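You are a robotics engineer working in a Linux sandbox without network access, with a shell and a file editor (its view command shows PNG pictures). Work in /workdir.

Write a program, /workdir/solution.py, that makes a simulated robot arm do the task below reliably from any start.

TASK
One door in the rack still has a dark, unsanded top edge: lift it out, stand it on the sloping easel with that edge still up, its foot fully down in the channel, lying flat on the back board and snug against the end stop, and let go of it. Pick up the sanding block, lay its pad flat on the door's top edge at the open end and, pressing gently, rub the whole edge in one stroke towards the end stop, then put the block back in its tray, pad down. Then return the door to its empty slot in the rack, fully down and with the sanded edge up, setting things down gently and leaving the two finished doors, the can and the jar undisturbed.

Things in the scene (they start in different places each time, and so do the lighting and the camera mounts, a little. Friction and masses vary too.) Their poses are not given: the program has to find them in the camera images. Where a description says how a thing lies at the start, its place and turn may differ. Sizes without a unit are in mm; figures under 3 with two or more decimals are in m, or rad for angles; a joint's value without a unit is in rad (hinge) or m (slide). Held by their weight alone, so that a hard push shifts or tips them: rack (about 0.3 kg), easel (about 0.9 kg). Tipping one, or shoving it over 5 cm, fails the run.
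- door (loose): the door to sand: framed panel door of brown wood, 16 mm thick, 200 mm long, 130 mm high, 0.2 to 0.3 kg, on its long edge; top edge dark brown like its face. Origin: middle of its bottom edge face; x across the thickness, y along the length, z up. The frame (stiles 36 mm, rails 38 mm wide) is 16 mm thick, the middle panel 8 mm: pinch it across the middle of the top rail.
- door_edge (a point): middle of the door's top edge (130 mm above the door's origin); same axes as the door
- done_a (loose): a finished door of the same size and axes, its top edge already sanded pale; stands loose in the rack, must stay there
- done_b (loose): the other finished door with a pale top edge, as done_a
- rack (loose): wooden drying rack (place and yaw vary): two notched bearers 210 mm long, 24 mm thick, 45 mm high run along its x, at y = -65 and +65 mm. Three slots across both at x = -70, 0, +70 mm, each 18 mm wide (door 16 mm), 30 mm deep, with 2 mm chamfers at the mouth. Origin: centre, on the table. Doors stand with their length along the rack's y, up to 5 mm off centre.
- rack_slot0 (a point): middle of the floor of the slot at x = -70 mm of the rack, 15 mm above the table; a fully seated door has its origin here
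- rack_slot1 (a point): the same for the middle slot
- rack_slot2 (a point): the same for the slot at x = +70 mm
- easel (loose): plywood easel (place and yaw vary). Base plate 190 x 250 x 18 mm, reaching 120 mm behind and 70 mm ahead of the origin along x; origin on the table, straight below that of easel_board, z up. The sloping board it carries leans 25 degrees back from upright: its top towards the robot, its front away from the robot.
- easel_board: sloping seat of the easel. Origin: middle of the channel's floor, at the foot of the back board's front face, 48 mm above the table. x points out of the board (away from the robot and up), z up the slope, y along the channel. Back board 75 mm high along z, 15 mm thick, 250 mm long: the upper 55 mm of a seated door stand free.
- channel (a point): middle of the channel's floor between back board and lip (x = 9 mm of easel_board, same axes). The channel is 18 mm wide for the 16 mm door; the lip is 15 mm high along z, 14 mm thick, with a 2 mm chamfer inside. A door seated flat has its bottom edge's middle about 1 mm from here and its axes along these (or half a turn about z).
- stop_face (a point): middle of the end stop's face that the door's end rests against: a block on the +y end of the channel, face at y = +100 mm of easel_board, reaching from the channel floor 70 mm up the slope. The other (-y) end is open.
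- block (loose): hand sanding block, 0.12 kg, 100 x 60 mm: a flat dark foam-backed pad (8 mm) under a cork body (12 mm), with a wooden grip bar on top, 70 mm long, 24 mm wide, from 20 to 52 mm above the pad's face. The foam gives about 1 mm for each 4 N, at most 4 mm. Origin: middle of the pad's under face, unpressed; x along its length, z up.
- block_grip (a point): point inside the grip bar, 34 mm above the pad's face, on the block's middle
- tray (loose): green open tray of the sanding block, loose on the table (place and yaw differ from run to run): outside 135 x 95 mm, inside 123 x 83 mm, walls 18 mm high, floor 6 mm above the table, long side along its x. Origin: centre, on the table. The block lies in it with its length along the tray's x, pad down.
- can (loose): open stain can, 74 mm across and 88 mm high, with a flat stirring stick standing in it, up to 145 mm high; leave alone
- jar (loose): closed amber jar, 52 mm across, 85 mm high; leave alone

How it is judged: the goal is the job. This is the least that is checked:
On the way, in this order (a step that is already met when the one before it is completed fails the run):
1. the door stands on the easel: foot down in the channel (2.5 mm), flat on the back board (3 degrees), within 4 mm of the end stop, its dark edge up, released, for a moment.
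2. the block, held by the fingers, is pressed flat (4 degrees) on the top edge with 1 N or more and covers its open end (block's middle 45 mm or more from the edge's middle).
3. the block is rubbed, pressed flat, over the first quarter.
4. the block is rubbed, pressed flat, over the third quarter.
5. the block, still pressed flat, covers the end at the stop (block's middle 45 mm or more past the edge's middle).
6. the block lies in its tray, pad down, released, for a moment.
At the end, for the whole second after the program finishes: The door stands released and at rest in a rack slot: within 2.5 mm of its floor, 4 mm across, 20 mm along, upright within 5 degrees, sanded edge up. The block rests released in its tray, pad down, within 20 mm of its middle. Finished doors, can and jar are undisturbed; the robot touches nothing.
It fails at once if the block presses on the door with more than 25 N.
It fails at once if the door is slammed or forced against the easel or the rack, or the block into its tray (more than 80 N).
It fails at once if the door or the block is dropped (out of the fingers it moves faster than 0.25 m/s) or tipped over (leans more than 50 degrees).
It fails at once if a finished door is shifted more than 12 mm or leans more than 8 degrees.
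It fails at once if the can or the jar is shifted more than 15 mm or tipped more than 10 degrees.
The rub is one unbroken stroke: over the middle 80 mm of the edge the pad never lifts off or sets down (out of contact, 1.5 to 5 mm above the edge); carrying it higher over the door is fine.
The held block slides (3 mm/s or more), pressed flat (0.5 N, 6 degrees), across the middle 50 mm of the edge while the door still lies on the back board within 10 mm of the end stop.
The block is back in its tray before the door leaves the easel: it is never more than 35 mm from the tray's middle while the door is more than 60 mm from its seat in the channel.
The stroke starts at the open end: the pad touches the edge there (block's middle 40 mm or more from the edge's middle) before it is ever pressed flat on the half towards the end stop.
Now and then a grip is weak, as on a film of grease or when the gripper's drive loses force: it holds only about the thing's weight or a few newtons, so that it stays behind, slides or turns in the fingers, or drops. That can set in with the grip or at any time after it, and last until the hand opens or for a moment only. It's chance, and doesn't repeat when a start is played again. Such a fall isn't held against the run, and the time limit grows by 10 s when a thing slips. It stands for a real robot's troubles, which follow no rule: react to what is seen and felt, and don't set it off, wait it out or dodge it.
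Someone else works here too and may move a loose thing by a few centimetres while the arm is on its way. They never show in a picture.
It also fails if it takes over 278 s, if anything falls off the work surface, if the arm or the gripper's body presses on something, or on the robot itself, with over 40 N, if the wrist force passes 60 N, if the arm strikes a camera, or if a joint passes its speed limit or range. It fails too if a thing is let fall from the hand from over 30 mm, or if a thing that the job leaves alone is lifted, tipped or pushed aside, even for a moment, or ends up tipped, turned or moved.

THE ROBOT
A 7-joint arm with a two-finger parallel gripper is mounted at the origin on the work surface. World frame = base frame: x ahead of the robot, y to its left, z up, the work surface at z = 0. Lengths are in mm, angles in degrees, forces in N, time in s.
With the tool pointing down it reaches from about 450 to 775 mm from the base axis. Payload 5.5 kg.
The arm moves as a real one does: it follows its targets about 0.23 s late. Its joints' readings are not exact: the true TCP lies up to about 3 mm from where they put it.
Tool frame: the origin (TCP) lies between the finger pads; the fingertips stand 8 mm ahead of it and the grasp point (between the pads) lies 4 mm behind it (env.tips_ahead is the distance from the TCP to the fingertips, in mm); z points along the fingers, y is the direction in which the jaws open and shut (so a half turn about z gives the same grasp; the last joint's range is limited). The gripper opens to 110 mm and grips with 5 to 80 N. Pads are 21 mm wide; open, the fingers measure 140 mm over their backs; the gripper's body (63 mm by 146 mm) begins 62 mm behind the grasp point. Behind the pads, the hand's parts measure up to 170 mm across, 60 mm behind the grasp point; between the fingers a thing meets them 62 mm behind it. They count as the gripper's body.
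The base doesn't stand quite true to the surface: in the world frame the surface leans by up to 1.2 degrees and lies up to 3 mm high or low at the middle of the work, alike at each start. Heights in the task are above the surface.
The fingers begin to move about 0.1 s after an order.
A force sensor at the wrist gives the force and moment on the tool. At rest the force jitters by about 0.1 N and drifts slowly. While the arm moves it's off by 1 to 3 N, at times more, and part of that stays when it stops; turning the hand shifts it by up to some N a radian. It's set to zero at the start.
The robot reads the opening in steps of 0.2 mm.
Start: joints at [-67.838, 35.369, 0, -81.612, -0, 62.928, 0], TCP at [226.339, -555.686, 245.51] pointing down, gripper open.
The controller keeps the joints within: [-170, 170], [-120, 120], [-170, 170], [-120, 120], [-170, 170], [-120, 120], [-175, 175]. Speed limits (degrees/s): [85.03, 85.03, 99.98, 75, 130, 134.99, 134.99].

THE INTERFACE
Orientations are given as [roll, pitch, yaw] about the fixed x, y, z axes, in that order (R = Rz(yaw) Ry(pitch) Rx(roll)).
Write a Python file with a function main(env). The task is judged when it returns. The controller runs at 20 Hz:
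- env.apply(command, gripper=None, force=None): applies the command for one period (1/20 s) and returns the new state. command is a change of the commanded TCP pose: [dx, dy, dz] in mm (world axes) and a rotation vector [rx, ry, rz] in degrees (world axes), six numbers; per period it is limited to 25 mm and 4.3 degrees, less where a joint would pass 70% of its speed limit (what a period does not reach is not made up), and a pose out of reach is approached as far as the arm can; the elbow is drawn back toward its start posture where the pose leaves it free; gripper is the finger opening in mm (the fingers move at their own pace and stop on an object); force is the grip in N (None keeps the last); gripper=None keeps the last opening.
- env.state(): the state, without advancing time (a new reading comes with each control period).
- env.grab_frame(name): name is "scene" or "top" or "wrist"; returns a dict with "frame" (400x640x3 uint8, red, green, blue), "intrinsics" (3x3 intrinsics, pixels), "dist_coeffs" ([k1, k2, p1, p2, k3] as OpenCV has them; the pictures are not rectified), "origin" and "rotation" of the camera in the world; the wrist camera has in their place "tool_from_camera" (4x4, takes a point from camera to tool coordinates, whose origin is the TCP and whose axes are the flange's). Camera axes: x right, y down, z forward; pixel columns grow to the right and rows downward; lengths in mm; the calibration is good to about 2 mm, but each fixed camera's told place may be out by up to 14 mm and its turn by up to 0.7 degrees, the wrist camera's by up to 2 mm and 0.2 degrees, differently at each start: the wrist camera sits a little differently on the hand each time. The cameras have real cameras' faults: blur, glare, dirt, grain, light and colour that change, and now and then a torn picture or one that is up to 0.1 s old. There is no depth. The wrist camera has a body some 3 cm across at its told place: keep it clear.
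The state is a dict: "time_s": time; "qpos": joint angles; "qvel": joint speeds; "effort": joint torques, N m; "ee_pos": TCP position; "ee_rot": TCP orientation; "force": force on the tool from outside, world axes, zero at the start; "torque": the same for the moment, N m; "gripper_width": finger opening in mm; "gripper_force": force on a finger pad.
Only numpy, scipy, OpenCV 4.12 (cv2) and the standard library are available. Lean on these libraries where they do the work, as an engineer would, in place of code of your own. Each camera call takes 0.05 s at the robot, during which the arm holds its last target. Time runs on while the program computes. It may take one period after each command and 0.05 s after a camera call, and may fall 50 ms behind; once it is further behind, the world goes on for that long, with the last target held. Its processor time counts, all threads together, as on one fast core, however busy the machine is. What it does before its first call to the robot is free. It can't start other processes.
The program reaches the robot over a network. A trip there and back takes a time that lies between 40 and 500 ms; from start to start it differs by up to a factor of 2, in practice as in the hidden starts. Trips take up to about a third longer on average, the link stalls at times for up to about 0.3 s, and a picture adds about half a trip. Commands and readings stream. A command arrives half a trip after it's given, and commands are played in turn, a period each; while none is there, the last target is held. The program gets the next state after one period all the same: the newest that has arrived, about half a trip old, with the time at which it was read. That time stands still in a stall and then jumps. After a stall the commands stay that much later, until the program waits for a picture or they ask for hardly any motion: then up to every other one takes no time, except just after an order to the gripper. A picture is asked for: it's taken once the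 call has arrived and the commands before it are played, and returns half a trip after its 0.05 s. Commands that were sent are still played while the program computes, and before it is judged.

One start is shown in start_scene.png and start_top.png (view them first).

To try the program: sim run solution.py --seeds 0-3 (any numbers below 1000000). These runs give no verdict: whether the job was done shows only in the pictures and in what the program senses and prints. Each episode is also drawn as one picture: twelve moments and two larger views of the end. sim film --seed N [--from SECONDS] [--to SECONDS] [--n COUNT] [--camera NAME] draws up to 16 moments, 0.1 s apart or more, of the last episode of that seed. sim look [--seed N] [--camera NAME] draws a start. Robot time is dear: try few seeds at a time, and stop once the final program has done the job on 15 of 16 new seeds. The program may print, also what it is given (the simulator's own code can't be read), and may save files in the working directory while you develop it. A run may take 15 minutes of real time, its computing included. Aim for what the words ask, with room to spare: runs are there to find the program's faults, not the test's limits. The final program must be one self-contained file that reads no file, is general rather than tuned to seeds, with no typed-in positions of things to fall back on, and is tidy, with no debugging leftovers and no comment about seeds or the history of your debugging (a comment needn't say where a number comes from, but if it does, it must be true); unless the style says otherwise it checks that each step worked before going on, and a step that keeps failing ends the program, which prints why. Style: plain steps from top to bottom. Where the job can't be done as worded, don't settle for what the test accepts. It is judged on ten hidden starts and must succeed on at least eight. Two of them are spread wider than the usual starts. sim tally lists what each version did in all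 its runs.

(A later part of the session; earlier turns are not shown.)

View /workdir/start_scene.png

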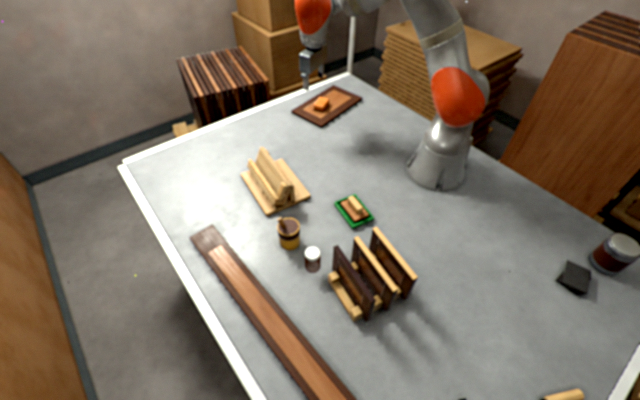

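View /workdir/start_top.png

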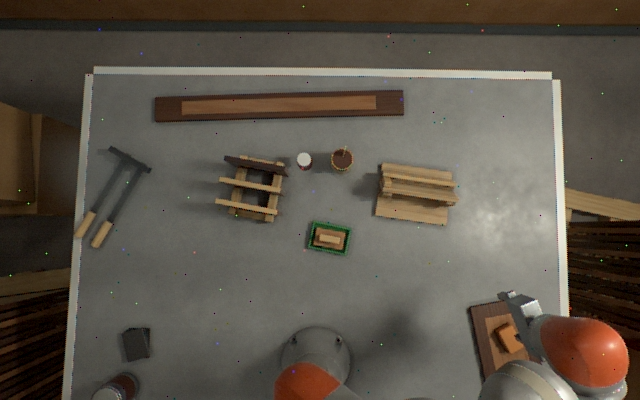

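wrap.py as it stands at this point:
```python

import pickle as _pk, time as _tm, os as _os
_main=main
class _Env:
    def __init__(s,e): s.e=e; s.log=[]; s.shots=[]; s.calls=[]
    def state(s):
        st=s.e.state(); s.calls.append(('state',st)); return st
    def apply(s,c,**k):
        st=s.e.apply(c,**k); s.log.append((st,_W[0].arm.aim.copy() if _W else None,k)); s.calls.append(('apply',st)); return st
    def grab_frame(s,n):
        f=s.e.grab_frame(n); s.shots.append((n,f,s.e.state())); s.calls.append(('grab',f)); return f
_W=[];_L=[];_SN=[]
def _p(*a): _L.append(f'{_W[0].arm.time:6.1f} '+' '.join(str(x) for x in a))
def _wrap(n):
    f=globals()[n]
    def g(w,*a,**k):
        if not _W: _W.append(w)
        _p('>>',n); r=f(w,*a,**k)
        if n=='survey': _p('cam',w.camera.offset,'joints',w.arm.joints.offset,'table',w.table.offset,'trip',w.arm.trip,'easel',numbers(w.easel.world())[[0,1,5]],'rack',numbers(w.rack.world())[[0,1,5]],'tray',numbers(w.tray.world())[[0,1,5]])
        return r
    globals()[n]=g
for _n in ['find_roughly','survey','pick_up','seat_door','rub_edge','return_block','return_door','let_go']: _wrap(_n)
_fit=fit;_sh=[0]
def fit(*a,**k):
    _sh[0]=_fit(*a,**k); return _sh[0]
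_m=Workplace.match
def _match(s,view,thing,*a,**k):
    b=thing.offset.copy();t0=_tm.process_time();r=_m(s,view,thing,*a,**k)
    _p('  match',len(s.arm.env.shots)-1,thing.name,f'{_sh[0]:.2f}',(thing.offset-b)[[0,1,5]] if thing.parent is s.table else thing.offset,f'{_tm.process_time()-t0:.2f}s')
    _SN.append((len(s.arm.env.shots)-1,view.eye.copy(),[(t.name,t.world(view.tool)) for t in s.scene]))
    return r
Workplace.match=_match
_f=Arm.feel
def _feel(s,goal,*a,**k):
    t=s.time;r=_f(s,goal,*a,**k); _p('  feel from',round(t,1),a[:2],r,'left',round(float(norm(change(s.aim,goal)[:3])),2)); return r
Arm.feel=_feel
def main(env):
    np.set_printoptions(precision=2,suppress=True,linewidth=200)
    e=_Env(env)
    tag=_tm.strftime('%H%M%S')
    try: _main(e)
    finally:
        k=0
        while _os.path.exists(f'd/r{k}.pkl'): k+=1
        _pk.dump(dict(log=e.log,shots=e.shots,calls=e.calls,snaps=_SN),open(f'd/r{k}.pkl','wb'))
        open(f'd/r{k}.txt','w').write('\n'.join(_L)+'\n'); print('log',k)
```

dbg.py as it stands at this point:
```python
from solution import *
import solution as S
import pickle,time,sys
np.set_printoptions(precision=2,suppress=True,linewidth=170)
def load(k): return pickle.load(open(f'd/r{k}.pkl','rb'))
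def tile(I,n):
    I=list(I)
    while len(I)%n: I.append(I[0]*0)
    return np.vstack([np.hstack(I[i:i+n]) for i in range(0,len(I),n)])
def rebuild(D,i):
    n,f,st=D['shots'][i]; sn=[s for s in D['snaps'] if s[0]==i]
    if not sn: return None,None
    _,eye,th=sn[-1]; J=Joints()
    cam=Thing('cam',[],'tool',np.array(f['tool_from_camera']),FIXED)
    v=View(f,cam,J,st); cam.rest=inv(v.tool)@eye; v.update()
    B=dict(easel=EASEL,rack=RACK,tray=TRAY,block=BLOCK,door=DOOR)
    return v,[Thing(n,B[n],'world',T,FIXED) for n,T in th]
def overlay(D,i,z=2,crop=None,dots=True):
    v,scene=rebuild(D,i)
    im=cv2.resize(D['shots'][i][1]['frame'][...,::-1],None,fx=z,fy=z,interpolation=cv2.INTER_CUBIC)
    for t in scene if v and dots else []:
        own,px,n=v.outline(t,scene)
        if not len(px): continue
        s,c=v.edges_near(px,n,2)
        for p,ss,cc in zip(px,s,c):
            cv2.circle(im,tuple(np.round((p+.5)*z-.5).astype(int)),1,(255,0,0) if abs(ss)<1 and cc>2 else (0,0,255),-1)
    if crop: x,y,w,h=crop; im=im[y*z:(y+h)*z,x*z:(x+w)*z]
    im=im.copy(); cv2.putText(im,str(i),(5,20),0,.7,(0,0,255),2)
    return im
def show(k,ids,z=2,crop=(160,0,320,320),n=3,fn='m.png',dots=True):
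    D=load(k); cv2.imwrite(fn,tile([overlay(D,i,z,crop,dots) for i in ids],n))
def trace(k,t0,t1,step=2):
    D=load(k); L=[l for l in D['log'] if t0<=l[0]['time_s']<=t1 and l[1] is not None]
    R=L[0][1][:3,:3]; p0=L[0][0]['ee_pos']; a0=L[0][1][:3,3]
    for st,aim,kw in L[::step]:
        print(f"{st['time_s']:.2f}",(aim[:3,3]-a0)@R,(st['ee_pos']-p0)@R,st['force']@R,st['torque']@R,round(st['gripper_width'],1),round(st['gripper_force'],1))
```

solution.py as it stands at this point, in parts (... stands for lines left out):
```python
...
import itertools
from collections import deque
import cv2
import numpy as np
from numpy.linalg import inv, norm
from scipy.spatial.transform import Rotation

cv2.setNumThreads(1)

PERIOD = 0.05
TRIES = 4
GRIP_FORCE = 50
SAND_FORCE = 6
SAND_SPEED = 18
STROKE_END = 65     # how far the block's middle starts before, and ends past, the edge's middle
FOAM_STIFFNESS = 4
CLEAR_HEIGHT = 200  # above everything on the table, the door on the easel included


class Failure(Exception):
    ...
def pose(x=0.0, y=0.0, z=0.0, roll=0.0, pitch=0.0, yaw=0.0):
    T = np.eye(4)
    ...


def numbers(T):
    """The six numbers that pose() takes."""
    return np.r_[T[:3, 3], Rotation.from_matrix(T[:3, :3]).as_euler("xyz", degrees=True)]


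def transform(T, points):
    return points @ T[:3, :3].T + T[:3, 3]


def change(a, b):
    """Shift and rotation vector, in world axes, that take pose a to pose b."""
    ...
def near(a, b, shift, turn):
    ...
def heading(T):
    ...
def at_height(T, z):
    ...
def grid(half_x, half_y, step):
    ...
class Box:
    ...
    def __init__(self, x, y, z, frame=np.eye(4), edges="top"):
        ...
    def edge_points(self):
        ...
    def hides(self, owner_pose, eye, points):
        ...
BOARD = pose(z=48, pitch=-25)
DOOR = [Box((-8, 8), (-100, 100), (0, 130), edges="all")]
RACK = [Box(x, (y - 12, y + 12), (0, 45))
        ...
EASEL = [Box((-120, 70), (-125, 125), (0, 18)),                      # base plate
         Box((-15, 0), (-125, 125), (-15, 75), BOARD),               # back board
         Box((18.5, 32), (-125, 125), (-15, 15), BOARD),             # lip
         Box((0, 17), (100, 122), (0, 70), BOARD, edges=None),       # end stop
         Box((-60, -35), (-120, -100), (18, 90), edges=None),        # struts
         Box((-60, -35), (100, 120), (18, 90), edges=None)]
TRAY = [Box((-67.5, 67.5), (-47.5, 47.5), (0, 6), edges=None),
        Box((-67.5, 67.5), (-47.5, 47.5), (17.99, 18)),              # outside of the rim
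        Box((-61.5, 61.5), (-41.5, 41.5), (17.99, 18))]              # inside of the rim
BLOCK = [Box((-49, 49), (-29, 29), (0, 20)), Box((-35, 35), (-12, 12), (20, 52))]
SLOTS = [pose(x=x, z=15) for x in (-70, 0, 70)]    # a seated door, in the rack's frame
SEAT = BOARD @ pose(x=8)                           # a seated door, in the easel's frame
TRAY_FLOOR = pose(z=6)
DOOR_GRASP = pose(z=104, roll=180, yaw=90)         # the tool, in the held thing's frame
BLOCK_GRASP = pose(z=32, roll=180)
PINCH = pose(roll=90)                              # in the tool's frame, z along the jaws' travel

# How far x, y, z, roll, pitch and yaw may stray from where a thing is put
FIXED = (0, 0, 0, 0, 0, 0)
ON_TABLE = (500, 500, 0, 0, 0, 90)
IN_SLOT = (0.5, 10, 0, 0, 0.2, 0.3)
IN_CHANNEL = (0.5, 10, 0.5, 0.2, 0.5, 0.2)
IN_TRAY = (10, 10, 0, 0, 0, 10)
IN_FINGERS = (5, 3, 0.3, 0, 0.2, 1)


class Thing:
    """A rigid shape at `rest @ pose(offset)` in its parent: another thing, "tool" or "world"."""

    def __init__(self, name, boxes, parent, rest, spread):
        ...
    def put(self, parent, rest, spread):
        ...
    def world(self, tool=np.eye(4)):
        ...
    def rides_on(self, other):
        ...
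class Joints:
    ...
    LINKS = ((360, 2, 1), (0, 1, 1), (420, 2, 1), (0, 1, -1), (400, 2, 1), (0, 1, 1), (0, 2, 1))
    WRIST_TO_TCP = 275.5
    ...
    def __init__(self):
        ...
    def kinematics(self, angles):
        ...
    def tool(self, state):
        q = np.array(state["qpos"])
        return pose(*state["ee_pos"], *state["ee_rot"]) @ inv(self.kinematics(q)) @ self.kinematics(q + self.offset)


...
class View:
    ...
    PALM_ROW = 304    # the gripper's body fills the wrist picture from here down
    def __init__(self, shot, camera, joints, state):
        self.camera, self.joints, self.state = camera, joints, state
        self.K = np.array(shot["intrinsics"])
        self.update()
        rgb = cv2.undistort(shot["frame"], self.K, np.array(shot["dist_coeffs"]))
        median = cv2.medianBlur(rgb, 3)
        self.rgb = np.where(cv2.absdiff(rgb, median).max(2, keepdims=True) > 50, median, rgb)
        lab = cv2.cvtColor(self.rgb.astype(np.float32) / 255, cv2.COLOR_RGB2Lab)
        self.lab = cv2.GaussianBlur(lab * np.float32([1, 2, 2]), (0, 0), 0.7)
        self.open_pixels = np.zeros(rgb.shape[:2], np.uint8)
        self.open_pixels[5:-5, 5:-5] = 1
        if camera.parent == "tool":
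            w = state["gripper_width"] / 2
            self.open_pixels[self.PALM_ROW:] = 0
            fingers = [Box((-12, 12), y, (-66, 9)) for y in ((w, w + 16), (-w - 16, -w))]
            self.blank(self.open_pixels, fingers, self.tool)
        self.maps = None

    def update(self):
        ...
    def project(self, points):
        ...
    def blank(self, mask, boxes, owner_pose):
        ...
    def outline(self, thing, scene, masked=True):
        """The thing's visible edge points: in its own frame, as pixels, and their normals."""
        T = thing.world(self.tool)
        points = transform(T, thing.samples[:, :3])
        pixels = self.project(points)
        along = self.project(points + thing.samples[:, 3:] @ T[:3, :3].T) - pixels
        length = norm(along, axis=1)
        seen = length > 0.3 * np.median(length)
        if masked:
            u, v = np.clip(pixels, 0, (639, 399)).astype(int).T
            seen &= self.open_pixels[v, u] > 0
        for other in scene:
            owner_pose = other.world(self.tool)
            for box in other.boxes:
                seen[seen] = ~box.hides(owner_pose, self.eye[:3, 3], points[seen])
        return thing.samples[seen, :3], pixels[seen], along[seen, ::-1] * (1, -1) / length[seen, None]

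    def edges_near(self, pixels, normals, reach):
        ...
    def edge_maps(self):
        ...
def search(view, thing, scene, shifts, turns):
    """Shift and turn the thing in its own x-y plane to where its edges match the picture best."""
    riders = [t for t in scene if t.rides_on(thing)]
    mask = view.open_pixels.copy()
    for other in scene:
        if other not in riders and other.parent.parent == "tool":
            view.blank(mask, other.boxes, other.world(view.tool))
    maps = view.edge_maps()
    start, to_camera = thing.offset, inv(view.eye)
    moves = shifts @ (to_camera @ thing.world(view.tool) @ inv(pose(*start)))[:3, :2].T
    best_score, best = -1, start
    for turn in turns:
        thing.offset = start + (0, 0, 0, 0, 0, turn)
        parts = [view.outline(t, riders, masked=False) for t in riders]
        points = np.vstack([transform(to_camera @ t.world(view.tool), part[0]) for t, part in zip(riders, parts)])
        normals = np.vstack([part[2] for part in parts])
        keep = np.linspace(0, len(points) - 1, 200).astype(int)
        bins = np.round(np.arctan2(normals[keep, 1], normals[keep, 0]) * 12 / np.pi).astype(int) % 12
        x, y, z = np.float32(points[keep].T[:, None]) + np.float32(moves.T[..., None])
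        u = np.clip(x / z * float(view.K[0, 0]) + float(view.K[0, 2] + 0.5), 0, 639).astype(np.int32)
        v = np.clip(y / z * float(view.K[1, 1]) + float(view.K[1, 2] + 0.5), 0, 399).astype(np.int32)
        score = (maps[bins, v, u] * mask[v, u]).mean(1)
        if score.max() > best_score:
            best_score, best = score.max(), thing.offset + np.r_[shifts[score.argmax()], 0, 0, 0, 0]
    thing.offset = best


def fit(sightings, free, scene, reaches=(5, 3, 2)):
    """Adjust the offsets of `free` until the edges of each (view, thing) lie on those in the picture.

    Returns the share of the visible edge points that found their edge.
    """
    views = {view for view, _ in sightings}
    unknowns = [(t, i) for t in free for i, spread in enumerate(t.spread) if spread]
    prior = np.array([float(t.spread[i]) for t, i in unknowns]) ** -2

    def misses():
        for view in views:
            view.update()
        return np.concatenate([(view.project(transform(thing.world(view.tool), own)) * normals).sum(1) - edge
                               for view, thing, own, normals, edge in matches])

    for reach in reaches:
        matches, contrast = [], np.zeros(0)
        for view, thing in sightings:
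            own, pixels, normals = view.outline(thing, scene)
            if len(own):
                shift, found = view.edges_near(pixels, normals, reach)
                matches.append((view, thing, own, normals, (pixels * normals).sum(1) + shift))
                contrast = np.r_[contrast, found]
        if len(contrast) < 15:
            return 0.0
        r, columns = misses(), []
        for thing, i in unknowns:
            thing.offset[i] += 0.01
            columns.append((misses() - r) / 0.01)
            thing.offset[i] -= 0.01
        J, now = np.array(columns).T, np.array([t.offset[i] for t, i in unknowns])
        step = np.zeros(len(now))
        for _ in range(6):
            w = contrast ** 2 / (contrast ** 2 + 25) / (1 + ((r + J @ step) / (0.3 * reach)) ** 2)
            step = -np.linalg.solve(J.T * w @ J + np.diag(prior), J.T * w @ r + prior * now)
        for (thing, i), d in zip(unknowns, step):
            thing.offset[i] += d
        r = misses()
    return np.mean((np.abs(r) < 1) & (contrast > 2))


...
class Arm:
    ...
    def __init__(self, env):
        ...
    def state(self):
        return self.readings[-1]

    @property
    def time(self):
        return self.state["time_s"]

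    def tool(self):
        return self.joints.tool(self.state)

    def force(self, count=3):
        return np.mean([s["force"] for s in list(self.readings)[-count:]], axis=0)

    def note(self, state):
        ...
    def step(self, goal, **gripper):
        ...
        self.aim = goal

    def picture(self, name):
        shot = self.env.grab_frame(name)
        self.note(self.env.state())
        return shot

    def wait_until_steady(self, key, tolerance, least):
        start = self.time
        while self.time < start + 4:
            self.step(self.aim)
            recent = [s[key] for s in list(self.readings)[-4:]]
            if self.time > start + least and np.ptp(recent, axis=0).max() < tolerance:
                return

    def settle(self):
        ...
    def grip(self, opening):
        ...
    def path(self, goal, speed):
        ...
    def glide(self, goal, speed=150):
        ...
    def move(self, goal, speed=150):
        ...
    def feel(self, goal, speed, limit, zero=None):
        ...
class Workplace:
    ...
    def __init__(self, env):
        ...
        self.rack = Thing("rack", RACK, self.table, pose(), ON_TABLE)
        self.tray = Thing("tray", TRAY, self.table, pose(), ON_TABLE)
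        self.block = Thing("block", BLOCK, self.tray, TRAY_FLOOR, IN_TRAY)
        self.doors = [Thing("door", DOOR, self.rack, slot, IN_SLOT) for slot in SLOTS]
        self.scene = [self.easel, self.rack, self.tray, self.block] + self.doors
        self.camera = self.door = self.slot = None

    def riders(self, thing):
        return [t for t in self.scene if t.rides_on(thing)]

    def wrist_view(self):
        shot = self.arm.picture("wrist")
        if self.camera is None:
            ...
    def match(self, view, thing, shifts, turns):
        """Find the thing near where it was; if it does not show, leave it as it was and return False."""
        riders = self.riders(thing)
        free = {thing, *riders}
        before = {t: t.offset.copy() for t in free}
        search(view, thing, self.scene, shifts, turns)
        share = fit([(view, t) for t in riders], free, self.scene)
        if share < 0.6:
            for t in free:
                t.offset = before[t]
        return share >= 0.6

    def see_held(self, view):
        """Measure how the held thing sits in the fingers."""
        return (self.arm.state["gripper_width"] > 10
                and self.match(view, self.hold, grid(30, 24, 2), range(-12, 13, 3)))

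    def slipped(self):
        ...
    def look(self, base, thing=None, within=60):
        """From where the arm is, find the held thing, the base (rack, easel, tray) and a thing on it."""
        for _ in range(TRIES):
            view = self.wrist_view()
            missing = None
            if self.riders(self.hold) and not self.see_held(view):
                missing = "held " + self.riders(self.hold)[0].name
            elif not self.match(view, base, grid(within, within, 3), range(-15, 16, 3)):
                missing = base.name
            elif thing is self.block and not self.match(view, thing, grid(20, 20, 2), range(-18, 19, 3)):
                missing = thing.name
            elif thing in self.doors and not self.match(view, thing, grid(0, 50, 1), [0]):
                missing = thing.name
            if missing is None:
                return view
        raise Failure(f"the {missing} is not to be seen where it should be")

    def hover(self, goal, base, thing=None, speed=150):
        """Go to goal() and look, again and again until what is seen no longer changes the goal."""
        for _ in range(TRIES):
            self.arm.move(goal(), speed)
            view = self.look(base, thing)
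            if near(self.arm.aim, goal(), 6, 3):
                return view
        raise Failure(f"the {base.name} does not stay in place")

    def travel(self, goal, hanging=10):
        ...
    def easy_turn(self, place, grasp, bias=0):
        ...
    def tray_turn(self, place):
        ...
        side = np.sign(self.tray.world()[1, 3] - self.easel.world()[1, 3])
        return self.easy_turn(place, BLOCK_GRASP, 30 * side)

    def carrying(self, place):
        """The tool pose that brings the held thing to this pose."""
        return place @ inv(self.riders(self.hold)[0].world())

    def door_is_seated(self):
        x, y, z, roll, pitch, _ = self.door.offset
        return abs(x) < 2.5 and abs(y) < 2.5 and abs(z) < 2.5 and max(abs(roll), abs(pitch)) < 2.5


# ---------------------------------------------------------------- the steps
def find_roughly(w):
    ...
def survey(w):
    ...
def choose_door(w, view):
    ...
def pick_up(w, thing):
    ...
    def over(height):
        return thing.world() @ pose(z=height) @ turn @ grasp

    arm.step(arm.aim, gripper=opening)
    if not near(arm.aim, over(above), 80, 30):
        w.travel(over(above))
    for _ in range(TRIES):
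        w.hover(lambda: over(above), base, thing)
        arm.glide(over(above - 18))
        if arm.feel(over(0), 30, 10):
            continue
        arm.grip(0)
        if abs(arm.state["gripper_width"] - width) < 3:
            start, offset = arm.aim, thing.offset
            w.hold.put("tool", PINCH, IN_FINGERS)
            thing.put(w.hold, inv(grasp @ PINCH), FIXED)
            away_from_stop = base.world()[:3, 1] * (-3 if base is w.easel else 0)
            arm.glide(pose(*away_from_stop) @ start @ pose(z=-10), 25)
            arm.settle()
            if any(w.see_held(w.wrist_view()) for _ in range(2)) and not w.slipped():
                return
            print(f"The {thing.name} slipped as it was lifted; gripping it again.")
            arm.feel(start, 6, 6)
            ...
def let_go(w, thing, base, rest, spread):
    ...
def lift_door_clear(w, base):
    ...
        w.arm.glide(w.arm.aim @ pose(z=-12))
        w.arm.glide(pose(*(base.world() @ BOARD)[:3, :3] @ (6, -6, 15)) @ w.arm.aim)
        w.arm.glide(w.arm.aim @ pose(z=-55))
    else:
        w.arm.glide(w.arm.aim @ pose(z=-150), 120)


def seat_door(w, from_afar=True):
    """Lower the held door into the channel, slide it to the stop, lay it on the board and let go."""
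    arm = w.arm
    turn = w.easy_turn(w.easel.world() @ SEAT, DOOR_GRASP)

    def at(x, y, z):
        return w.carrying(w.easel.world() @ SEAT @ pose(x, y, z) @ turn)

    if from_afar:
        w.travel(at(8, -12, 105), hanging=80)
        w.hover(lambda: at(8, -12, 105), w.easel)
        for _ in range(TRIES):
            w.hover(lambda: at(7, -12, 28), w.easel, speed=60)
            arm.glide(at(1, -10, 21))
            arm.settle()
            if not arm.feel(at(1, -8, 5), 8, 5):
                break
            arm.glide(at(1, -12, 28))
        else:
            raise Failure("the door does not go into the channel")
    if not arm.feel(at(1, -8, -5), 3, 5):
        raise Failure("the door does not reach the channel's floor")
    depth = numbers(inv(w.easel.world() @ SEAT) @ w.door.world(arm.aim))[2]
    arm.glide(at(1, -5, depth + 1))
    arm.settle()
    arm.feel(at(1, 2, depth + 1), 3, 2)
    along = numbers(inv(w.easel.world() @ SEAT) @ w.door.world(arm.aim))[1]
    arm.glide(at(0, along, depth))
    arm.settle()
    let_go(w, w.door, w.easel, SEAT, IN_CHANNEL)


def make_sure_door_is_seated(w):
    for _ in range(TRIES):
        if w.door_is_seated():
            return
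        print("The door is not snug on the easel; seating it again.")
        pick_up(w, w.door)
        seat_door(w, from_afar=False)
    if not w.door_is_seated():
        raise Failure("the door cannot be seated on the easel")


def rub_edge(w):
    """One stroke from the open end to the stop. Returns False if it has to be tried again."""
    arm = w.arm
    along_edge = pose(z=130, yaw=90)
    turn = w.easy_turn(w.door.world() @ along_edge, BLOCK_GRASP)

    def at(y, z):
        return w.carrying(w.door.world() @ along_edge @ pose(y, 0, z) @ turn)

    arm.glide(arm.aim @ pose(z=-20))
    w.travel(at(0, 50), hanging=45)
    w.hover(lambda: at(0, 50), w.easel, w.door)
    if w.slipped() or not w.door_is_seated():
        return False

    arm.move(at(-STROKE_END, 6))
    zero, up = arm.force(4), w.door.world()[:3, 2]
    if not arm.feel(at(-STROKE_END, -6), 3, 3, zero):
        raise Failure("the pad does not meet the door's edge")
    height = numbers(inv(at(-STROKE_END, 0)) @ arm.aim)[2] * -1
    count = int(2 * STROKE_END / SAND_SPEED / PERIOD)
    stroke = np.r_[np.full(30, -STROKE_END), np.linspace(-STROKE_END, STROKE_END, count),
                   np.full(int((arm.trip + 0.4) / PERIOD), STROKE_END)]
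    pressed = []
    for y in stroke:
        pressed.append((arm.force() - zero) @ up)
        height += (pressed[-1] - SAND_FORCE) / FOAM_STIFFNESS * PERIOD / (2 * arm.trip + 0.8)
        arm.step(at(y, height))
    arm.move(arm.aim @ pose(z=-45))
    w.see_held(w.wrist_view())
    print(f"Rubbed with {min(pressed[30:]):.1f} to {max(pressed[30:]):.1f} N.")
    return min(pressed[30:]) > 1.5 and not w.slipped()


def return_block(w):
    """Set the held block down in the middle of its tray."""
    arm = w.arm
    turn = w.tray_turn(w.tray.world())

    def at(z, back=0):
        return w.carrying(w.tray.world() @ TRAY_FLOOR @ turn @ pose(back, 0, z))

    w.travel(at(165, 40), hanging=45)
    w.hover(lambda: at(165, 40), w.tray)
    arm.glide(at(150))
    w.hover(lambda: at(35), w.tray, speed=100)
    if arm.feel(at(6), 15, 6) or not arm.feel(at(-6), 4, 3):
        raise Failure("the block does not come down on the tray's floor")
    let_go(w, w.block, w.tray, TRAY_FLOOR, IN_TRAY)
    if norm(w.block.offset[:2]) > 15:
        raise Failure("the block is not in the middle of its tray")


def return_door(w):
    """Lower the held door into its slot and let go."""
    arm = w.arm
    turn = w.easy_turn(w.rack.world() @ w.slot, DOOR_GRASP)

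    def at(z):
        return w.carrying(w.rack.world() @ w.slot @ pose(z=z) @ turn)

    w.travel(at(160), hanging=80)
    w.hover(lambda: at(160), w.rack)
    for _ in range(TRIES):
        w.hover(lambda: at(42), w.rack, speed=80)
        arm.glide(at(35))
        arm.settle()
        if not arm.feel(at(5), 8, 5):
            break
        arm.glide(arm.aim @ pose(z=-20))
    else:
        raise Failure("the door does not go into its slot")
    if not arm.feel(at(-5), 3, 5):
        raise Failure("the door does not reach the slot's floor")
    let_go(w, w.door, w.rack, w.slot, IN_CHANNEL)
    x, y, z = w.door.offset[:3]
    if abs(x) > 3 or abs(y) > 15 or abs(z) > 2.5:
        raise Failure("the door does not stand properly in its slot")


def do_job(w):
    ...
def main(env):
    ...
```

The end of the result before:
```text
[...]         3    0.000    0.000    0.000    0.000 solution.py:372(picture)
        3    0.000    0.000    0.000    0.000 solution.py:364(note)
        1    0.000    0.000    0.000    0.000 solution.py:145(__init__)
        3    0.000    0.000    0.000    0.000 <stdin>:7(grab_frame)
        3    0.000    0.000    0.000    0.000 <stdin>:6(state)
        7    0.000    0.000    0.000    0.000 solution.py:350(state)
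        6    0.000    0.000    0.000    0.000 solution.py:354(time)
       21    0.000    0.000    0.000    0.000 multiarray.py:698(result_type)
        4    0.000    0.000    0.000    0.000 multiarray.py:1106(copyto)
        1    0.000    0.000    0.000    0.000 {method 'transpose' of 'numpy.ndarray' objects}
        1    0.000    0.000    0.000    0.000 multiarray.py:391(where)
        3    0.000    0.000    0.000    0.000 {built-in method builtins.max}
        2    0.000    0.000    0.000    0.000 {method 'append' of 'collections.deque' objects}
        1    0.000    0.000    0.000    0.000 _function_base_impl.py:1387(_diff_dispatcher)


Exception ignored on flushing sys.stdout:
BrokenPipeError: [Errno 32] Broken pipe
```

```bash
cd /workdir; cat > ed.py <<'E'
def edit(*pairs):
    s=open('/workdir/solution.py').read()
    for a,b in zip(pairs[::2],pairs[1::2]):
        if isinstance(a,tuple):
            assert s.count(a[0])==1,(s.count(a[0]),a[0]); i=s.index(a[0]); j=s.index(a[1],i) if a[1] else len(s); s=s[:i]+b+s[j:]
        else:
            assert s.count(a)==1,(s.count(a),a); s=s.replace(a,b)
    open('/workdir/solution.py','w').write(s)
E
python3 - <<'E'
from ed import edit
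edit(
'SAND_FORCE = 6','SAND_FORCE = 4.5',
('TRAY = [','\nSLOTS'),'''TRAY = [Box((-67.5, 67.5), (-47.5, 47.5), (0, 18)),                  # outside of the rim
        Box((-61.5, 61.5), (-41.5, 41.5), (0, 18))]                  # inside of the rim
BLOCK = [Box((-49.7, 49.7), (-29.7, 29.7), (0, 19.7)),               # a little small: its edges are rounded
         Box((-34.3, 34.3), (-11.6, 11.6), (20, 51.3))]
''',
'IN_FINGERS = (5, 3, 0.3, 0, 0.2, 1)','IN_FINGERS = (10, 10, 0.5, 0, 0.2, 4)',
('        if camera.parent == "tool":','        self.maps = None'),'''        self.fingers = []
        if camera.parent == "tool":
            w = state["gripper_width"] / 2 + 0.5
            self.open_pixels[self.PALM_ROW:] = 0
            self.fingers = [Box((-12, 12), y, (-66, 9)) for y in ((w, w + 16), (-w - 16, -w))]
''',
('        if masked:','        return thing.samples[seen'),'''        blockers = [(other.boxes, other.world(self.tool)) for other in scene]
        if masked:
            u, v = np.clip(pixels, 0, (639, 399)).astype(int).T
            seen &= self.open_pixels[v, u] > 0
            blockers.append((self.fingers, self.tool))
        for boxes, owner_pose in blockers:
            for box in boxes:
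                seen[seen] = ~box.hides(owner_pose, self.eye[:3, 3], points[seen])
''',
('    for other in scene:\n        if other not in riders','def fit('),'''    if thing.parent != "tool":
        view.blank(mask, view.fingers, view.tool)
        for other in scene:
            if other.parent.parent == "tool":
                view.blank(mask, other.boxes, other.world(view.tool))
    maps = (view.edge_maps() * mask).reshape(-1, mask.shape[1])
    start, to_camera = thing.offset, inv(view.eye)
    moves = shifts @ (view.K @ (to_camera @ thing.world(view.tool) @ inv(pose(*start)))[:3, :2]).T
    batches = np.array_split(moves.astype(np.float32), len(moves) // 100 + 1)
    best_score, best = -1, start
    for turn in turns:
        thing.offset = start + (0, 0, 0, 0, 0, turn)
        parts = [view.outline(t, riders, masked=False) for t in riders]
        points = np.vstack([transform(to_camera @ t.world(view.tool), part[0]) for t, part in zip(riders, parts)])
        keep = np.linspace(0, len(points) - 1, 240).astype(int)
        normals = np.vstack([part[2] for part in parts])[keep]
        bins = np.round(np.arctan2(normals[:, 1], normals[:, 0]) * 12 / np.pi).astype(int) % 12
        weights = np.bincount(bins)[bins] ** -0.3    # short edges count for more than their length
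        points, first_row = np.float32(view.K @ points[keep].T), np.float32(bins * len(mask))
        score = []
        for batch in batches:
            u, v, depth = points[:, None] + batch.T[..., None]
            rows = np.clip(v / depth, 0, len(mask) - 1) + first_row
            score.extend(cv2.remap(maps, u / depth, rows, cv2.INTER_NEAREST) @ weights / weights.sum())
        if max(score) > best_score:
            best_score, best = max(score), thing.offset + np.r_[shifts[np.argmax(score)], 0, 0, 0, 0]
    thing.offset = best


''',
('    def wait_until_steady','    def path'),'''    def wait_until(self, steady, least):
        """Hold still until steady(earlier, latest) is true of the readings, `least` s past the link's delay."""
        start = self.time
        while self.time < start + 4:
            self.step(self.aim)
            if self.time > start + self.trip + least and steady(self.readings[-4], self.state):
                return

    def settle(self):
        self.wait_until(lambda a, b: near(reading(a), reading(b), 0.25, 0.06), 0.25)

    def grip(self, opening):
        self.step(self.aim, gripper=opening, force=GRIP_FORCE)
        self.wait_until(lambda a, b: abs(a["gripper_width"] - b["gripper_width"]) < 0.5, 0.4)

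''',
'pose(*state["ee_pos"], *state["ee_rot"]) @ inv','reading(state) @ inv',
'def transform(','''def reading(state):
    return pose(*state["ee_pos"], *state["ee_rot"])


def transform(''',
'    def tool(self):\n        return self.joints','''    @property
    def touch_speed(self):
        """Slow enough to stop within about a millimetre of a hard contact."""
        return 1.1 / (self.trip + 0.3)

    def tool(self):
        return self.joints''',
'grid(30, 24, 2), range(-12, 13, 3)','grid(30, 24, 1), range(-14, 15, 2)',
('def seat_door(','def make_sure'),'''def lower_door(w, base, home, at, mouth):
    """Lower the held door through the mouth of the channel or slot, `mouth` mm high, to its floor."""
    arm = w.arm
    for _ in range(TRIES):
        w.hover(lambda: at(mouth + 12), base, speed=70)
        arm.glide(at(mouth + 6))
        arm.move(at(mouth + 2))
        zero = arm.force(4)
        if not (arm.feel(at(mouth - 3), arm.touch_speed, 4, zero) or arm.feel(at(2), 12, 5, zero)):
            break
        w.look(base)
        if w.relative(w.door, base.world() @ home)[2] < mouth - 5:
            break
        print(f"The door caught on the {base.name}; lifting it and trying again.")
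        arm.glide(arm.aim @ pose(z=-10))
    else:
        raise Failure(f"the door does not go into the {base.name}")
    if not arm.feel(at(-6), arm.touch_speed, 3):
        raise Failure(f"the door does not come to stand in the {base.name}")


def seat_door(w, from_afar=True):
    """Lower the held door into the channel, slide it against the stop and let go."""
    arm = w.arm
    turn = w.easy_turn(w.easel.world() @ SEAT, DOOR_GRASP)

    def at(x, y, z):
        return w.carrying(w.easel.world() @ SEAT @ pose(x, y, z) @ turn)

    if from_afar:
        w.travel(at(8, -12, 105), hanging=80)
        w.hover(lambda: at(8, -12, 105), w.easel)
        lower_door(w, w.easel, SEAT, lambda z: at(7 if z > 25 else 1, -8, z), mouth=15)
    elif not arm.feel(at(1, w.relative(w.door, w.easel.world() @ SEAT)[1], -6), arm.touch_speed, 3):
        raise Failure("the door does not come to stand in the easel")
    floor = w.relative(w.door, w.easel.world() @ SEAT)[2]
    arm.glide(arm.aim @ pose(z=-1))
    arm.glide(at(1, -3, floor + 1), 20)
    arm.settle()
    arm.feel(at(1, 1.5, floor + 1), arm.touch_speed, 1.5)
    arm.glide(at(0.5, w.relative(w.door, w.easel.world() @ SEAT)[1], floor))
    arm.settle()
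    let_go(w, w.door, w.easel, SEAT, IN_CHANNEL)


''',
'    def door_is_seated','''    def relative(self, thing, place):
        """The six numbers of the thing's pose, seen from the place."""
        return numbers(inv(place) @ thing.world(self.arm.aim))

    def door_is_seated''',
('    for _ in range(TRIES):\n        w.hover(lambda: at(42)','    let_go(w, w.door, w.rack'),'''    lower_door(w, w.rack, w.slot, at, mouth=30)
''',
'arm.feel(start, 6, 6)','arm.feel(start, 2 * arm.touch_speed, 4)',
'arm.feel(at(6), 15, 6) or not arm.feel(at(-6), 4, 3)','arm.feel(at(4), 20, 6) or not arm.feel(at(-6), 2 * arm.touch_speed, 2)',
'arm.feel(at(-STROKE_END, -6), 3, 3, zero)','arm.feel(at(-STROKE_END, -6), arm.touch_speed, 2, zero)',
'arm.move(at(-STROKE_END, 6))','arm.move(at(-STROKE_END, 4))',
)
E
cat > t4.py <<'E'
from dbg import *
D=load(0)
w=Workplace(type('E',(),{'state':lambda s:D['shots'][0][2]})())
for i in [9,10,11,14,15,17,18,20,21,23,24]:
    v,sc=rebuild(D,i); t=w.doors[0] if i<12 else w.block; g=DOOR_GRASP if i<12 else BLOCK_GRASP
    w.doors[0].put(w.rack,SLOTS[0],IN_SLOT);w.block.put(w.tray,TRAY_FLOOR,IN_TRAY)
    w.hold.put('tool',PINCH,IN_FINGERS);t.put(w.hold,inv(g@PINCH),FIXED);t0=time.time()
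    search(v,w.hold,w.scene,grid(30,24,1),range(-14,15,2));a=w.hold.offset.copy()
    s=fit([(v,t)],[w.hold],w.scene);print(i,a,round(s,2),w.hold.offset,len(v.outline(t,w.scene)[0]),round(time.time()-t0,2))
E
python3 t4.py
```

```text
9 [-5. 13.  0.  0.  0. 14.] 0.75 [-4.29  9.54  0.04  0.   -0.07 13.16] 64 1.77
10 [-9. 23.  0.  0.  0. 14.] 0.87 [1.06 2.65 1.03 0.   0.08 1.44] 45 0.24
11 [-9. 24.  0.  0.  0. 14.] 0.87 [1.19 2.22 1.11 0.   0.04 1.43] 45 0.25
14 [-18.  -6.   0.   0.   0. -10.] 0.62 [-17.79  -5.77   0.62   0.     0.09  -8.5 ] 63 0.25
15 [-18.  -6.   0.   0.   0. -10.] 0.65 [-17.53  -6.08   0.65   0.     0.09  -9.29] 63 0.23
17 [-19. -10.   0.   0.   0. -10.] 0.65 [-18.84  -6.93   0.52   0.     0.06 -10.58] 64 0.22
18 [-19. -10.   0.   0.   0. -10.] 0.71 [-18.89  -7.1    0.49   0.     0.06 -10.55] 64 0.19
20 [-18.  -8.   0.   0.   0. -10.] 0.68 [-17.69  -7.06   0.23   0.     0.03  -9.71] 63 0.26
21 [-18.  -8.   0.   0.   0. -10.] 0.67 [-17.78  -6.96   0.21   0.     0.03  -9.45] 63 0.25
23 [-18.  -8.   0.   0.   0. -10.] 0.67 [-18.75  -9.37   0.32   0.    -0.03 -10.67] 63 0.2
24 [-18.  -8.   0.   0.   0. -10.] 0.7 [-18.74  -9.37   0.3    0.    -0.04 -10.7 ] 63 0.25
```

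```bash
cd /workdir; python3 - <<'E'
from ed import edit
edit(
'(view.edge_maps() * mask)','((view.edge_maps() - 0.15) * mask)',
'view.outline(t, riders, masked=False)','view.outline(t, riders, masked=thing.parent == "tool")',
'''    Returns the share of the visible edge points that found their edge.
''','''    Returns the share of visible edge points that found their edge, for the upright or the level
    edges of the picture, whichever is lower.
''',
'''    return np.mean((np.abs(r) < 1) & (contrast > 2))
''','''    hit = (np.abs(r) < 1) & (contrast > 2)
    upright = np.concatenate([np.abs(match[3][:, 0]) > 0.7 for match in matches])
    return min(hit[group].sum() / max(group.sum(), 5) for group in (upright, ~upright))
''',
('        search(view, thing, self.scene, shifts, turns)','    def see_held'),'''        sightings = [(view, t) for t in riders]
        share = fit(sightings, free, self.scene)
        if share < 0.9:
            fitted = {t: t.offset for t in free}
            restore(before)
            search(view, thing, self.scene, shifts, turns)
            searched = fit(sightings, free, self.scene)
            if searched < share:
                restore(fitted)
            share = max(share, searched)
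        if share < 0.55:
            restore(before)
        return share >= 0.55

''',
'''def fit(''','''def restore(offsets):
    for thing, offset in offsets.items():
        thing.offset = offset.copy()


def fit(''',
)
E
cat >> t4.py <<'E'
    w.hold.put('tool',PINCH,IN_FINGERS);s=fit([(v,t)],[w.hold],w.scene);print('     local',round(s,2),w.hold.offset)
E
python3 t4.py
```

```text
9 [1. 1. 0. 0. 0. 2.] 0.98 [ 1.07  0.7   0.13  0.   -0.11  1.33] 50 3.09
     local 0.98 [ 1.05  0.72  0.13  0.   -0.11  1.37]
10 [-3. 12.  0.  0.  0.  2.] 1.0 [-0.82  2.18  1.05  0.    0.06  1.2 ] 46 0.27
     local 1.0 [-0.86  2.25  1.04  0.    0.08  1.35]
11 [-3. 12.  0.  0.  0.  2.] 1.0 [-0.68  2.31  1.1   0.    0.02  1.52] 46 0.26
     local 1.0 [-0.64  2.35  1.1   0.    0.03  1.47]
14 [-1. -8.  0.  0.  0. -2.] 0.61 [-0.31 -6.63  0.47  0.    0.02 -2.77] 48 0.26
     local 0.97 [0.09 1.82 1.4  0.   0.02 2.13]
15 [-1. -8.  0.  0.  0. -2.] 0.53 [-0.69 -6.66  0.43  0.    0.02 -2.09] 48 0.19
     local 0.97 [0.03 1.72 1.4  0.   0.01 2.13]
17 [-2. -8.  0.  0.  0. -2.] 0.5 [-2.46 -8.58 -0.02  0.   -0.06 -1.  ] 49 0.25
     local 0.97 [-0.42  2.02  1.38  0.    0.01  2.35]
18 [-2. -8.  0.  0.  0. -2.] 0.53 [-2.27 -7.61  0.09  0.   -0.03 -0.76] 49 0.24
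     local 0.94 [-0.45  1.92  1.36  0.    0.02  2.22]
20 [ 2. 11.  0.  0.  0.  4.] 0.94 [0.07 4.26 1.38 0.   0.02 3.02] 48 0.25
     local 0.44 [-1.91 -6.2   0.13  0.   -0.02 -0.4 ]
21 [ 2. 11.  0.  0.  0.  4.] 0.9 [0.14 4.03 1.37 0.   0.03 2.72] 48 0.27
     local 0.5 [-1.68 -6.1   0.13  0.   -0.03 -0.72]
23 [ -2. -11.   0.   0.   0.  -2.] 0.62 [-1.85 -8.42  0.    0.   -0.03 -0.94] 49 0.53
     local 0.97 [0.16 2.02 1.38 0.   0.03 2.27]
24 [ -2. -11.   0.   0.   0.  -2.] 0.59 [-1.88 -8.51 -0.02  0.   -0.03 -0.99] 49 0.27
     local 0.97 [0.15 2.01 1.37 0.   0.03 2.33]
```

```bash
cd /workdir; sed -i 's/_SN.append((len(s.arm.env.shots)-1,view.eye.copy(),\[(t.name,t.world(view.tool)) for t in s.scene\]))/_SN.append((len(s.arm.env.shots)-1,(view.eye.copy(),s.arm.joints.offset.copy()),[(t.name,t.world(view.tool)) for t in s.scene]))/' wrap.py
sed -i 's/_,eye,th=sn\[-1\]; J=Joints()/_,eye,th=sn[-1]; J=Joints(); eye,J.offset=eye if len(eye)==2 else (eye,np.array([0,.07,0,-.03,-.29,.05,-.04]))/' dbg.py; python3 t4.py
```

```text
9 [0. 0. 0. 0. 0. 0.] 0.98 [ 0.04 -0.76  0.2   0.   -0.02  0.92] 49 1.64
     local 0.98 [ 0.04 -0.76  0.2   0.   -0.02  0.92]
10 [ 0.  0.  0.  0.  0. -2.] 1.0 [ 0.16 -0.96  0.16  0.    0.02 -0.53] 50 0.17
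     local 1.0 [ 0.17 -0.97  0.16  0.    0.02 -0.53]
11 [-2.  7.  0.  0.  0.  4.] 1.0 [ 0.19 -0.95  0.22  0.    0.01 -0.3 ] 50 0.18
     local 1.0 [ 0.2  -0.97  0.22  0.    0.01 -0.31]
14 [0. 2. 0. 0. 0. 2.] 0.97 [-0.33  0.93  0.38  0.   -0.    2.16] 51 0.17
     local 0.97 [-0.33  0.95  0.38  0.   -0.    2.17]
15 [0. 2. 0. 0. 0. 2.] 0.97 [-0.42  0.86  0.39  0.   -0.01  2.25] 51 0.16
     local 0.97 [-0.41  0.91  0.39  0.   -0.01  2.27]
17 [0. 3. 0. 0. 0. 2.] 0.97 [-0.81  1.06  0.38  0.   -0.02  2.27] 53 0.16
     local 0.97 [-0.81  1.07  0.38  0.   -0.02  2.28]
18 [0. 3. 0. 0. 0. 2.] 0.94 [-0.84  0.95  0.36  0.   -0.02  2.14] 53 0.16
     local 0.94 [-0.84  0.91  0.36  0.   -0.02  2.13]
20 [1. 5. 0. 0. 0. 2.] 0.89 [-0.31  3.06  0.46  0.   -0.05  2.84] 53 0.17
     local 0.89 [-0.3   3.07  0.47  0.   -0.05  2.84]
21 [1. 5. 0. 0. 0. 2.] 0.91 [ 1.04  1.52  0.4   0.   -0.01 -0.48] 50 0.17
     local 0.91 [ 1.02  1.55  0.4   0.   -0.01 -0.42]
23 [0. 2. 0. 0. 0. 2.] 0.97 [-0.21  1.08  0.37  0.    0.    2.24] 51 0.17
     local 0.97 [-0.22  1.06  0.37  0.    0.    2.23]
24 [0. 2. 0. 0. 0. 2.] 0.97 [-0.22  1.09  0.37  0.   -0.01  2.31] 51 0.17
     local 0.97 [-0.23  1.07  0.37  0.   -0.01  2.29]
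```

```bash
cd /workdir; python3 - <<'E'
from ed import edit
edit(
'IN_FINGERS = (10, 10, 0.5, 0, 0.2, 4)','IN_FINGERS = (10, 10, 0.5, 0, 0.2, 0)\nSLIPPING = (20, 20, 0.5, 0, 0.2, 10)',
('        return (self.arm.state["gripper_width"] > 10','    def look('),'''        if self.arm.state["gripper_width"] < 10:
            return False
        self.hold.put("tool", PINCH, IN_FINGERS)
        if fit([(view, self.held)], [self.hold], self.scene) > 0.75 and not self.slipped():
            return True
        self.hold.put("tool", PINCH, SLIPPING)
        return self.match(view, self.hold, grid(30, 24, 1), range(-14, 15, 2))

    def slipped(self):
        x, down, _, _, _, turn = self.hold.offset
        return np.hypot(x, down) > 3.5 or abs(turn) > 4

''',
'''            if self.riders(self.hold) and not self.see_held(view):
                missing = "held " + self.riders(self.hold)[0].name''','''            if self.held and not self.see_held(view):
                missing = "held " + self.held.name''',
'inv(self.riders(self.hold)[0].world())','inv(self.held.world())',
'    def riders(self','''    @property
    def held(self):
        return next(iter(self.riders(self.hold)), None)

    def riders(self''',
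)
E
cat solution.py wrap.py > dev.py; time sim run dev.py --seeds 0-1; cat d/r1.txt d/r2.txt
```

```text
seed 0: ran (136.1 s, 3.5 s of it while the program computed)
  peaks (forces smoothed over 0.04 s; joint_speed as a share of its limit): {'wrist_N': 13.1, 'joint_speed': 0.52}
  printed:
    Rubbed with 3.4 to 5.0 N.
    The door slipped as it was lifted; gripping it again.
    Done: the edge is sanded, the block is in its tray and the door is in its slot.
    log 2
seed 1: ran (98.16 s, 5.77 s of it while the program computed)
  peaks (forces smoothed over 0.04 s; joint_speed as a share of its limit): {'wrist_N': 12.32, 'joint_speed': 0.52}
  printed:
    Rubbed with 3.3 to 4.8 N.
    Stopped: the tray does not stay in place.
    log 1
seed 0 drawn, picture: /workdir/pics/film_5_0.png
seed 1 drawn, picture: /workdir/pics/film_5_1.png
2 run
   0.0 >> find_roughly
   1.1 >> survey
   6.1   match 3 easel 0.78 [ 15.9  -18.75   1.56] 1.30s
   9.5   match 4 easel 0.90 [-1.12  0.74  0.13] 1.04s
  12.9   match 5 easel 0.88 [ 0.23 -2.13 -0.15] 0.54s
  17.3   match 6 rack 0.79 [ 11.91 -11.49  -2.22] 1.49s
  21.0   match 7 rack 0.91 [ 0.49 -1.79  0.06] 0.13s
  21.0 cam [ 0.36 -1.74  0.39 -0.05  0.04 -0.07] joints [ 0.   -0.04 -0.04 -0.04 -0.21  0.13 -0.08] table [ 0.    0.    7.96 -0.28  0.97  0.  ] trip 0.24446666666666664 easel [ 636.72 -252.44   -4.18] rack [507.09 201.39  10.03] tray [559.92  12.     0.  ]
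  21.0 >> pick_up
  23.7   match 8 rack 0.89 [-0.57 -0.03  0.04] 1.30s
  23.7   match 8 door 0.95 [ 0.22  0.29  0.    0.    0.08 -0.05] 0.06s
  26.3   feel from 24.4 (30, 10) False left 0.0
  29.9 >> seat_door
  35.4   match 10 easel 0.97 [-0.16 -0.17  0.13] 0.06s
  37.8   match 11 easel 0.91 [ 0.3  -0.17 -0.15] 0.05s
  42.1   feel from 39.0 (np.float64(2.0203257009917963), 4) False left 0.0
  43.5   feel from 42.1 (12, 5) False left 0.0
  44.7   feel from 43.5 (np.float64(2.0203257009917963), 3) True left 7.82
  48.9   feel from 45.9 (np.float64(2.0203257009917963), 1.5) True left 1.1
  49.6 >> let_go
  52.4   match 12 easel 0.99 [ 0.59  0.84 -0.1 ] 0.07s
  52.4   match 12 door 1.00 [-0.04 -1.1  -0.02  0.   -0.08 -0.06] 0.04s
  52.4 >> pick_up
  56.6   match 13 tray 0.79 [ 13.48 -16.03  -0.97] 2.25s
  56.6   match 13 block 0.85 [ 0.54 -0.22  0.    0.    0.    1.49] 0.15s
  58.7   match 14 tray 0.84 [ 0.11 -0.15 -0.01] 1.65s
  58.7   match 14 block 0.93 [ 0.55 -0.19  0.    0.    0.    1.39] 0.04s
  61.6   feel from 59.2 (30, 10) False left 0.0
  64.0   match 15 hold 0.94 [-1.13  1.49  0.    0.   -0.01  2.11] 0.03s
  64.0 >> rub_edge
  68.7   match 16 hold 0.91 [ 0.13  0.02  0.01  0.    0.01 -1.55] 0.04s
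  68.7   match 16 easel 0.92 [-0.56 -0.12  0.2 ] 0.06s
  68.7   match 16 door 1.00 [ 0.02 -0.81 -0.03  0.01  0.05 -0.02] 0.04s
  70.3   match 17 hold 0.85 [ 0.13  0.14  0.02  0.    0.01 -1.47] 0.63s
  70.3   match 17 easel 0.92 [-0.09  0.32  0.02] 0.06s
  70.3   match 17 door 1.00 [ 0.02 -1.03 -0.01  0.    0.04  0.  ] 0.04s
  75.0   feel from 72.2 (np.float64(2.0203257009917963), 2) True left 6.99
  86.1   match 18 hold 0.85 [ 0.05 -0.13  0.02  0.    0.01 -1.54] 1.02s
  86.1 >> return_block
  90.5   match 19 hold 0.92 [-1.85  3.45  0.01  0.    0.01  4.2 ] 0.05s
  90.5   match 19 tray 1.00 [-0.16 -5.9   0.05] 0.83s
  92.7   match 20 hold 0.78 [-0.72  6.19  0.03  0.   -0.   10.14] 0.30s
  92.7   match 20 tray 1.00 [-0.18 -0.08 -0.16] 0.03s
  94.5   match 21 hold 0.94 [-1.    2.41  0.03  0.    0.    1.95] 0.04s
  94.5   match 21 tray 1.00 [-0.02 -0.08  0.16] 0.03s
  96.4   match 22 hold 0.78 [-1.77  5.2   0.02  0.    0.   10.26] 0.36s
  96.4   match 22 tray 1.00 [-0.07  0.04 -0.02] 0.03s
   0.0 >> find_roughly
   1.0 >> survey
   5.5   match 3 easel 0.92 [-1.58 -1.66 -1.16] 0.03s
   8.5   match 4 easel 0.86 [-0.25 -1.13  0.09] 1.06s
  11.8   match 5 easel 0.86 [ 2.08 -1.06 -0.04] 0.49s
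  16.6   match 6 rack 0.97 [-14.78  -0.84   0.53] 1.80s
  20.2   match 7 rack 0.91 [ 1.83 -1.3  -0.08] 0.15s
  20.2 cam [-1.55 -1.91  0.52 -0.03  0.11  0.02] joints [ 0.    0.07 -0.02 -0.03 -0.28  0.05 -0.04] table [ 0.    0.    5.46 -0.26  0.84  0.  ] trip 0.2166666666666666 easel [ 637.03 -307.92   -6.98] rack [489.55 268.96 -11.36] tray [543.94 -56.   -36.  ]
  20.2 >> pick_up
  23.1   match 8 rack 1.00 [-0.35 -0.08 -0.04] 0.22s
  23.1   match 8 door 1.00 [ 0.06  4.32  0.    0.    0.02 -0.01] 0.05s
  25.4   feel from 23.5 (30, 10) False left 0.0
  29.1 >> seat_door
  35.0   match 10 easel 0.95 [-0.39 -0.21  0.08] 0.05s
  37.3   match 11 easel 0.93 [ 0.14  0.19 -0.02] 0.04s
  41.4   feel from 38.4 (np.float64(2.1290322580645165), 4) False left 0.0
  42.9   feel from 41.4 (12, 5) False left 0.0
  44.6   feel from 42.9 (np.float64(2.1290322580645165), 3) True left 6.42
  48.4   feel from 45.8 (np.float64(2.1290322580645165), 1.5) True left 1.3
  49.1 >> let_go
  51.7   match 12 easel 0.98 [ 0.9   0.59 -0.07] 0.11s
  51.7   match 12 door 1.00 [-0.02 -0.78 -0.12  0.01 -0.04 -0.03] 0.07s
  51.7 >> pick_up
  55.7   match 13 tray 0.96 [-7.66 -2.72 -3.45] 0.82s
  55.7   match 13 block 0.86 [2.95 1.26 0.   0.   0.   3.4 ] 0.09s
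  58.6   feel from 56.2 (30, 10) False left 0.0
  60.9 >> rub_edge
  65.2   match 15 easel 0.94 [-0.31 -0.18  0.11] 0.10s
  65.2   match 15 door 1.00 [ 0.03 -0.59 -0.04  0.01  0.06 -0.  ] 0.06s
  71.0   feel from 66.9 (np.float64(2.1290322580645165), 2) True left 3.68
  82.1 >> return_block
  85.4   match 17 hold 0.97 [-1.3   2.27  0.24  0.   -0.01  2.89] 0.04s
  85.4   match 17 tray 1.00 [ 0.17  0.11 -0.12] 0.04s
  88.3   match 18 hold 0.97 [-1.51  0.85  0.33  0.    0.    2.41] 0.03s
  88.3   match 18 tray 1.00 [-0.34 -0.31  0.1 ] 0.03s
  90.6   feel from 88.3 (20, 6) False left 0.0
  92.6   feel from 90.6 (np.float64(4.258064516129033), 2) True left 6.6
  92.6 >> let_go
  95.4   match 19 tray 0.99 [ 0.13  0.1  -0.03] 0.07s
  95.4   match 19 block 0.93 [-2.04  0.15  0.    0.    0.   -0.14] 0.04s
  95.4 >> pick_up
  99.3   match 20 easel 0.98 [ 0.11  0.08 -0.11] 0.10s
  99.3   match 20 door 1.00 [ 0.   -0.5  -0.14  0.01  0.01 -0.03] 0.06s
 101.5   feel from 99.6 (30, 10) False left 0.0
 103.8   match 21 hold 0.89 [ 2.51 11.19  0.08  0.    0.05 -0.27] 1.35s
 107.1   feel from 103.8 (np.float64(4.258064516129033), 4) False left 0.0
 109.7   match 22 easel 0.98 [ 0.23  0.13 -0.  ] 0.11s
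 109.7   match 22 door 1.00 [-0.01 -0.59 -0.11  0.02 -0.01  0.02] 0.06s
 111.9   feel from 110.0 (30, 10) False left 0.0
 115.2 >> return_door
 120.9   match 24 rack 0.99 [ 0.11  0.51 -0.  ] 0.13s
 124.0   match 25 rack 0.98 [-0.2  -0.46 -0.04] 0.09s
 128.2   feel from 125.2 (np.float64(2.1290322580645165), 4) False left 0.0
 130.9   feel from 128.2 (12, 5) False left 0.0
 131.9   feel from 130.9 (np.float64(2.1290322580645165), 3) True left 7.83
 131.9 >> let_go
 134.6   match 26 rack 0.97 [ 0.2  -0.07  0.06] 0.13s
 134.6   match 26 door 0.95 [-0.04  0.29  0.05  0.01 -0.09  0.  ] 0.04s

real	3m9.856s
user	0m0.044s
sys	0m0.012s
```

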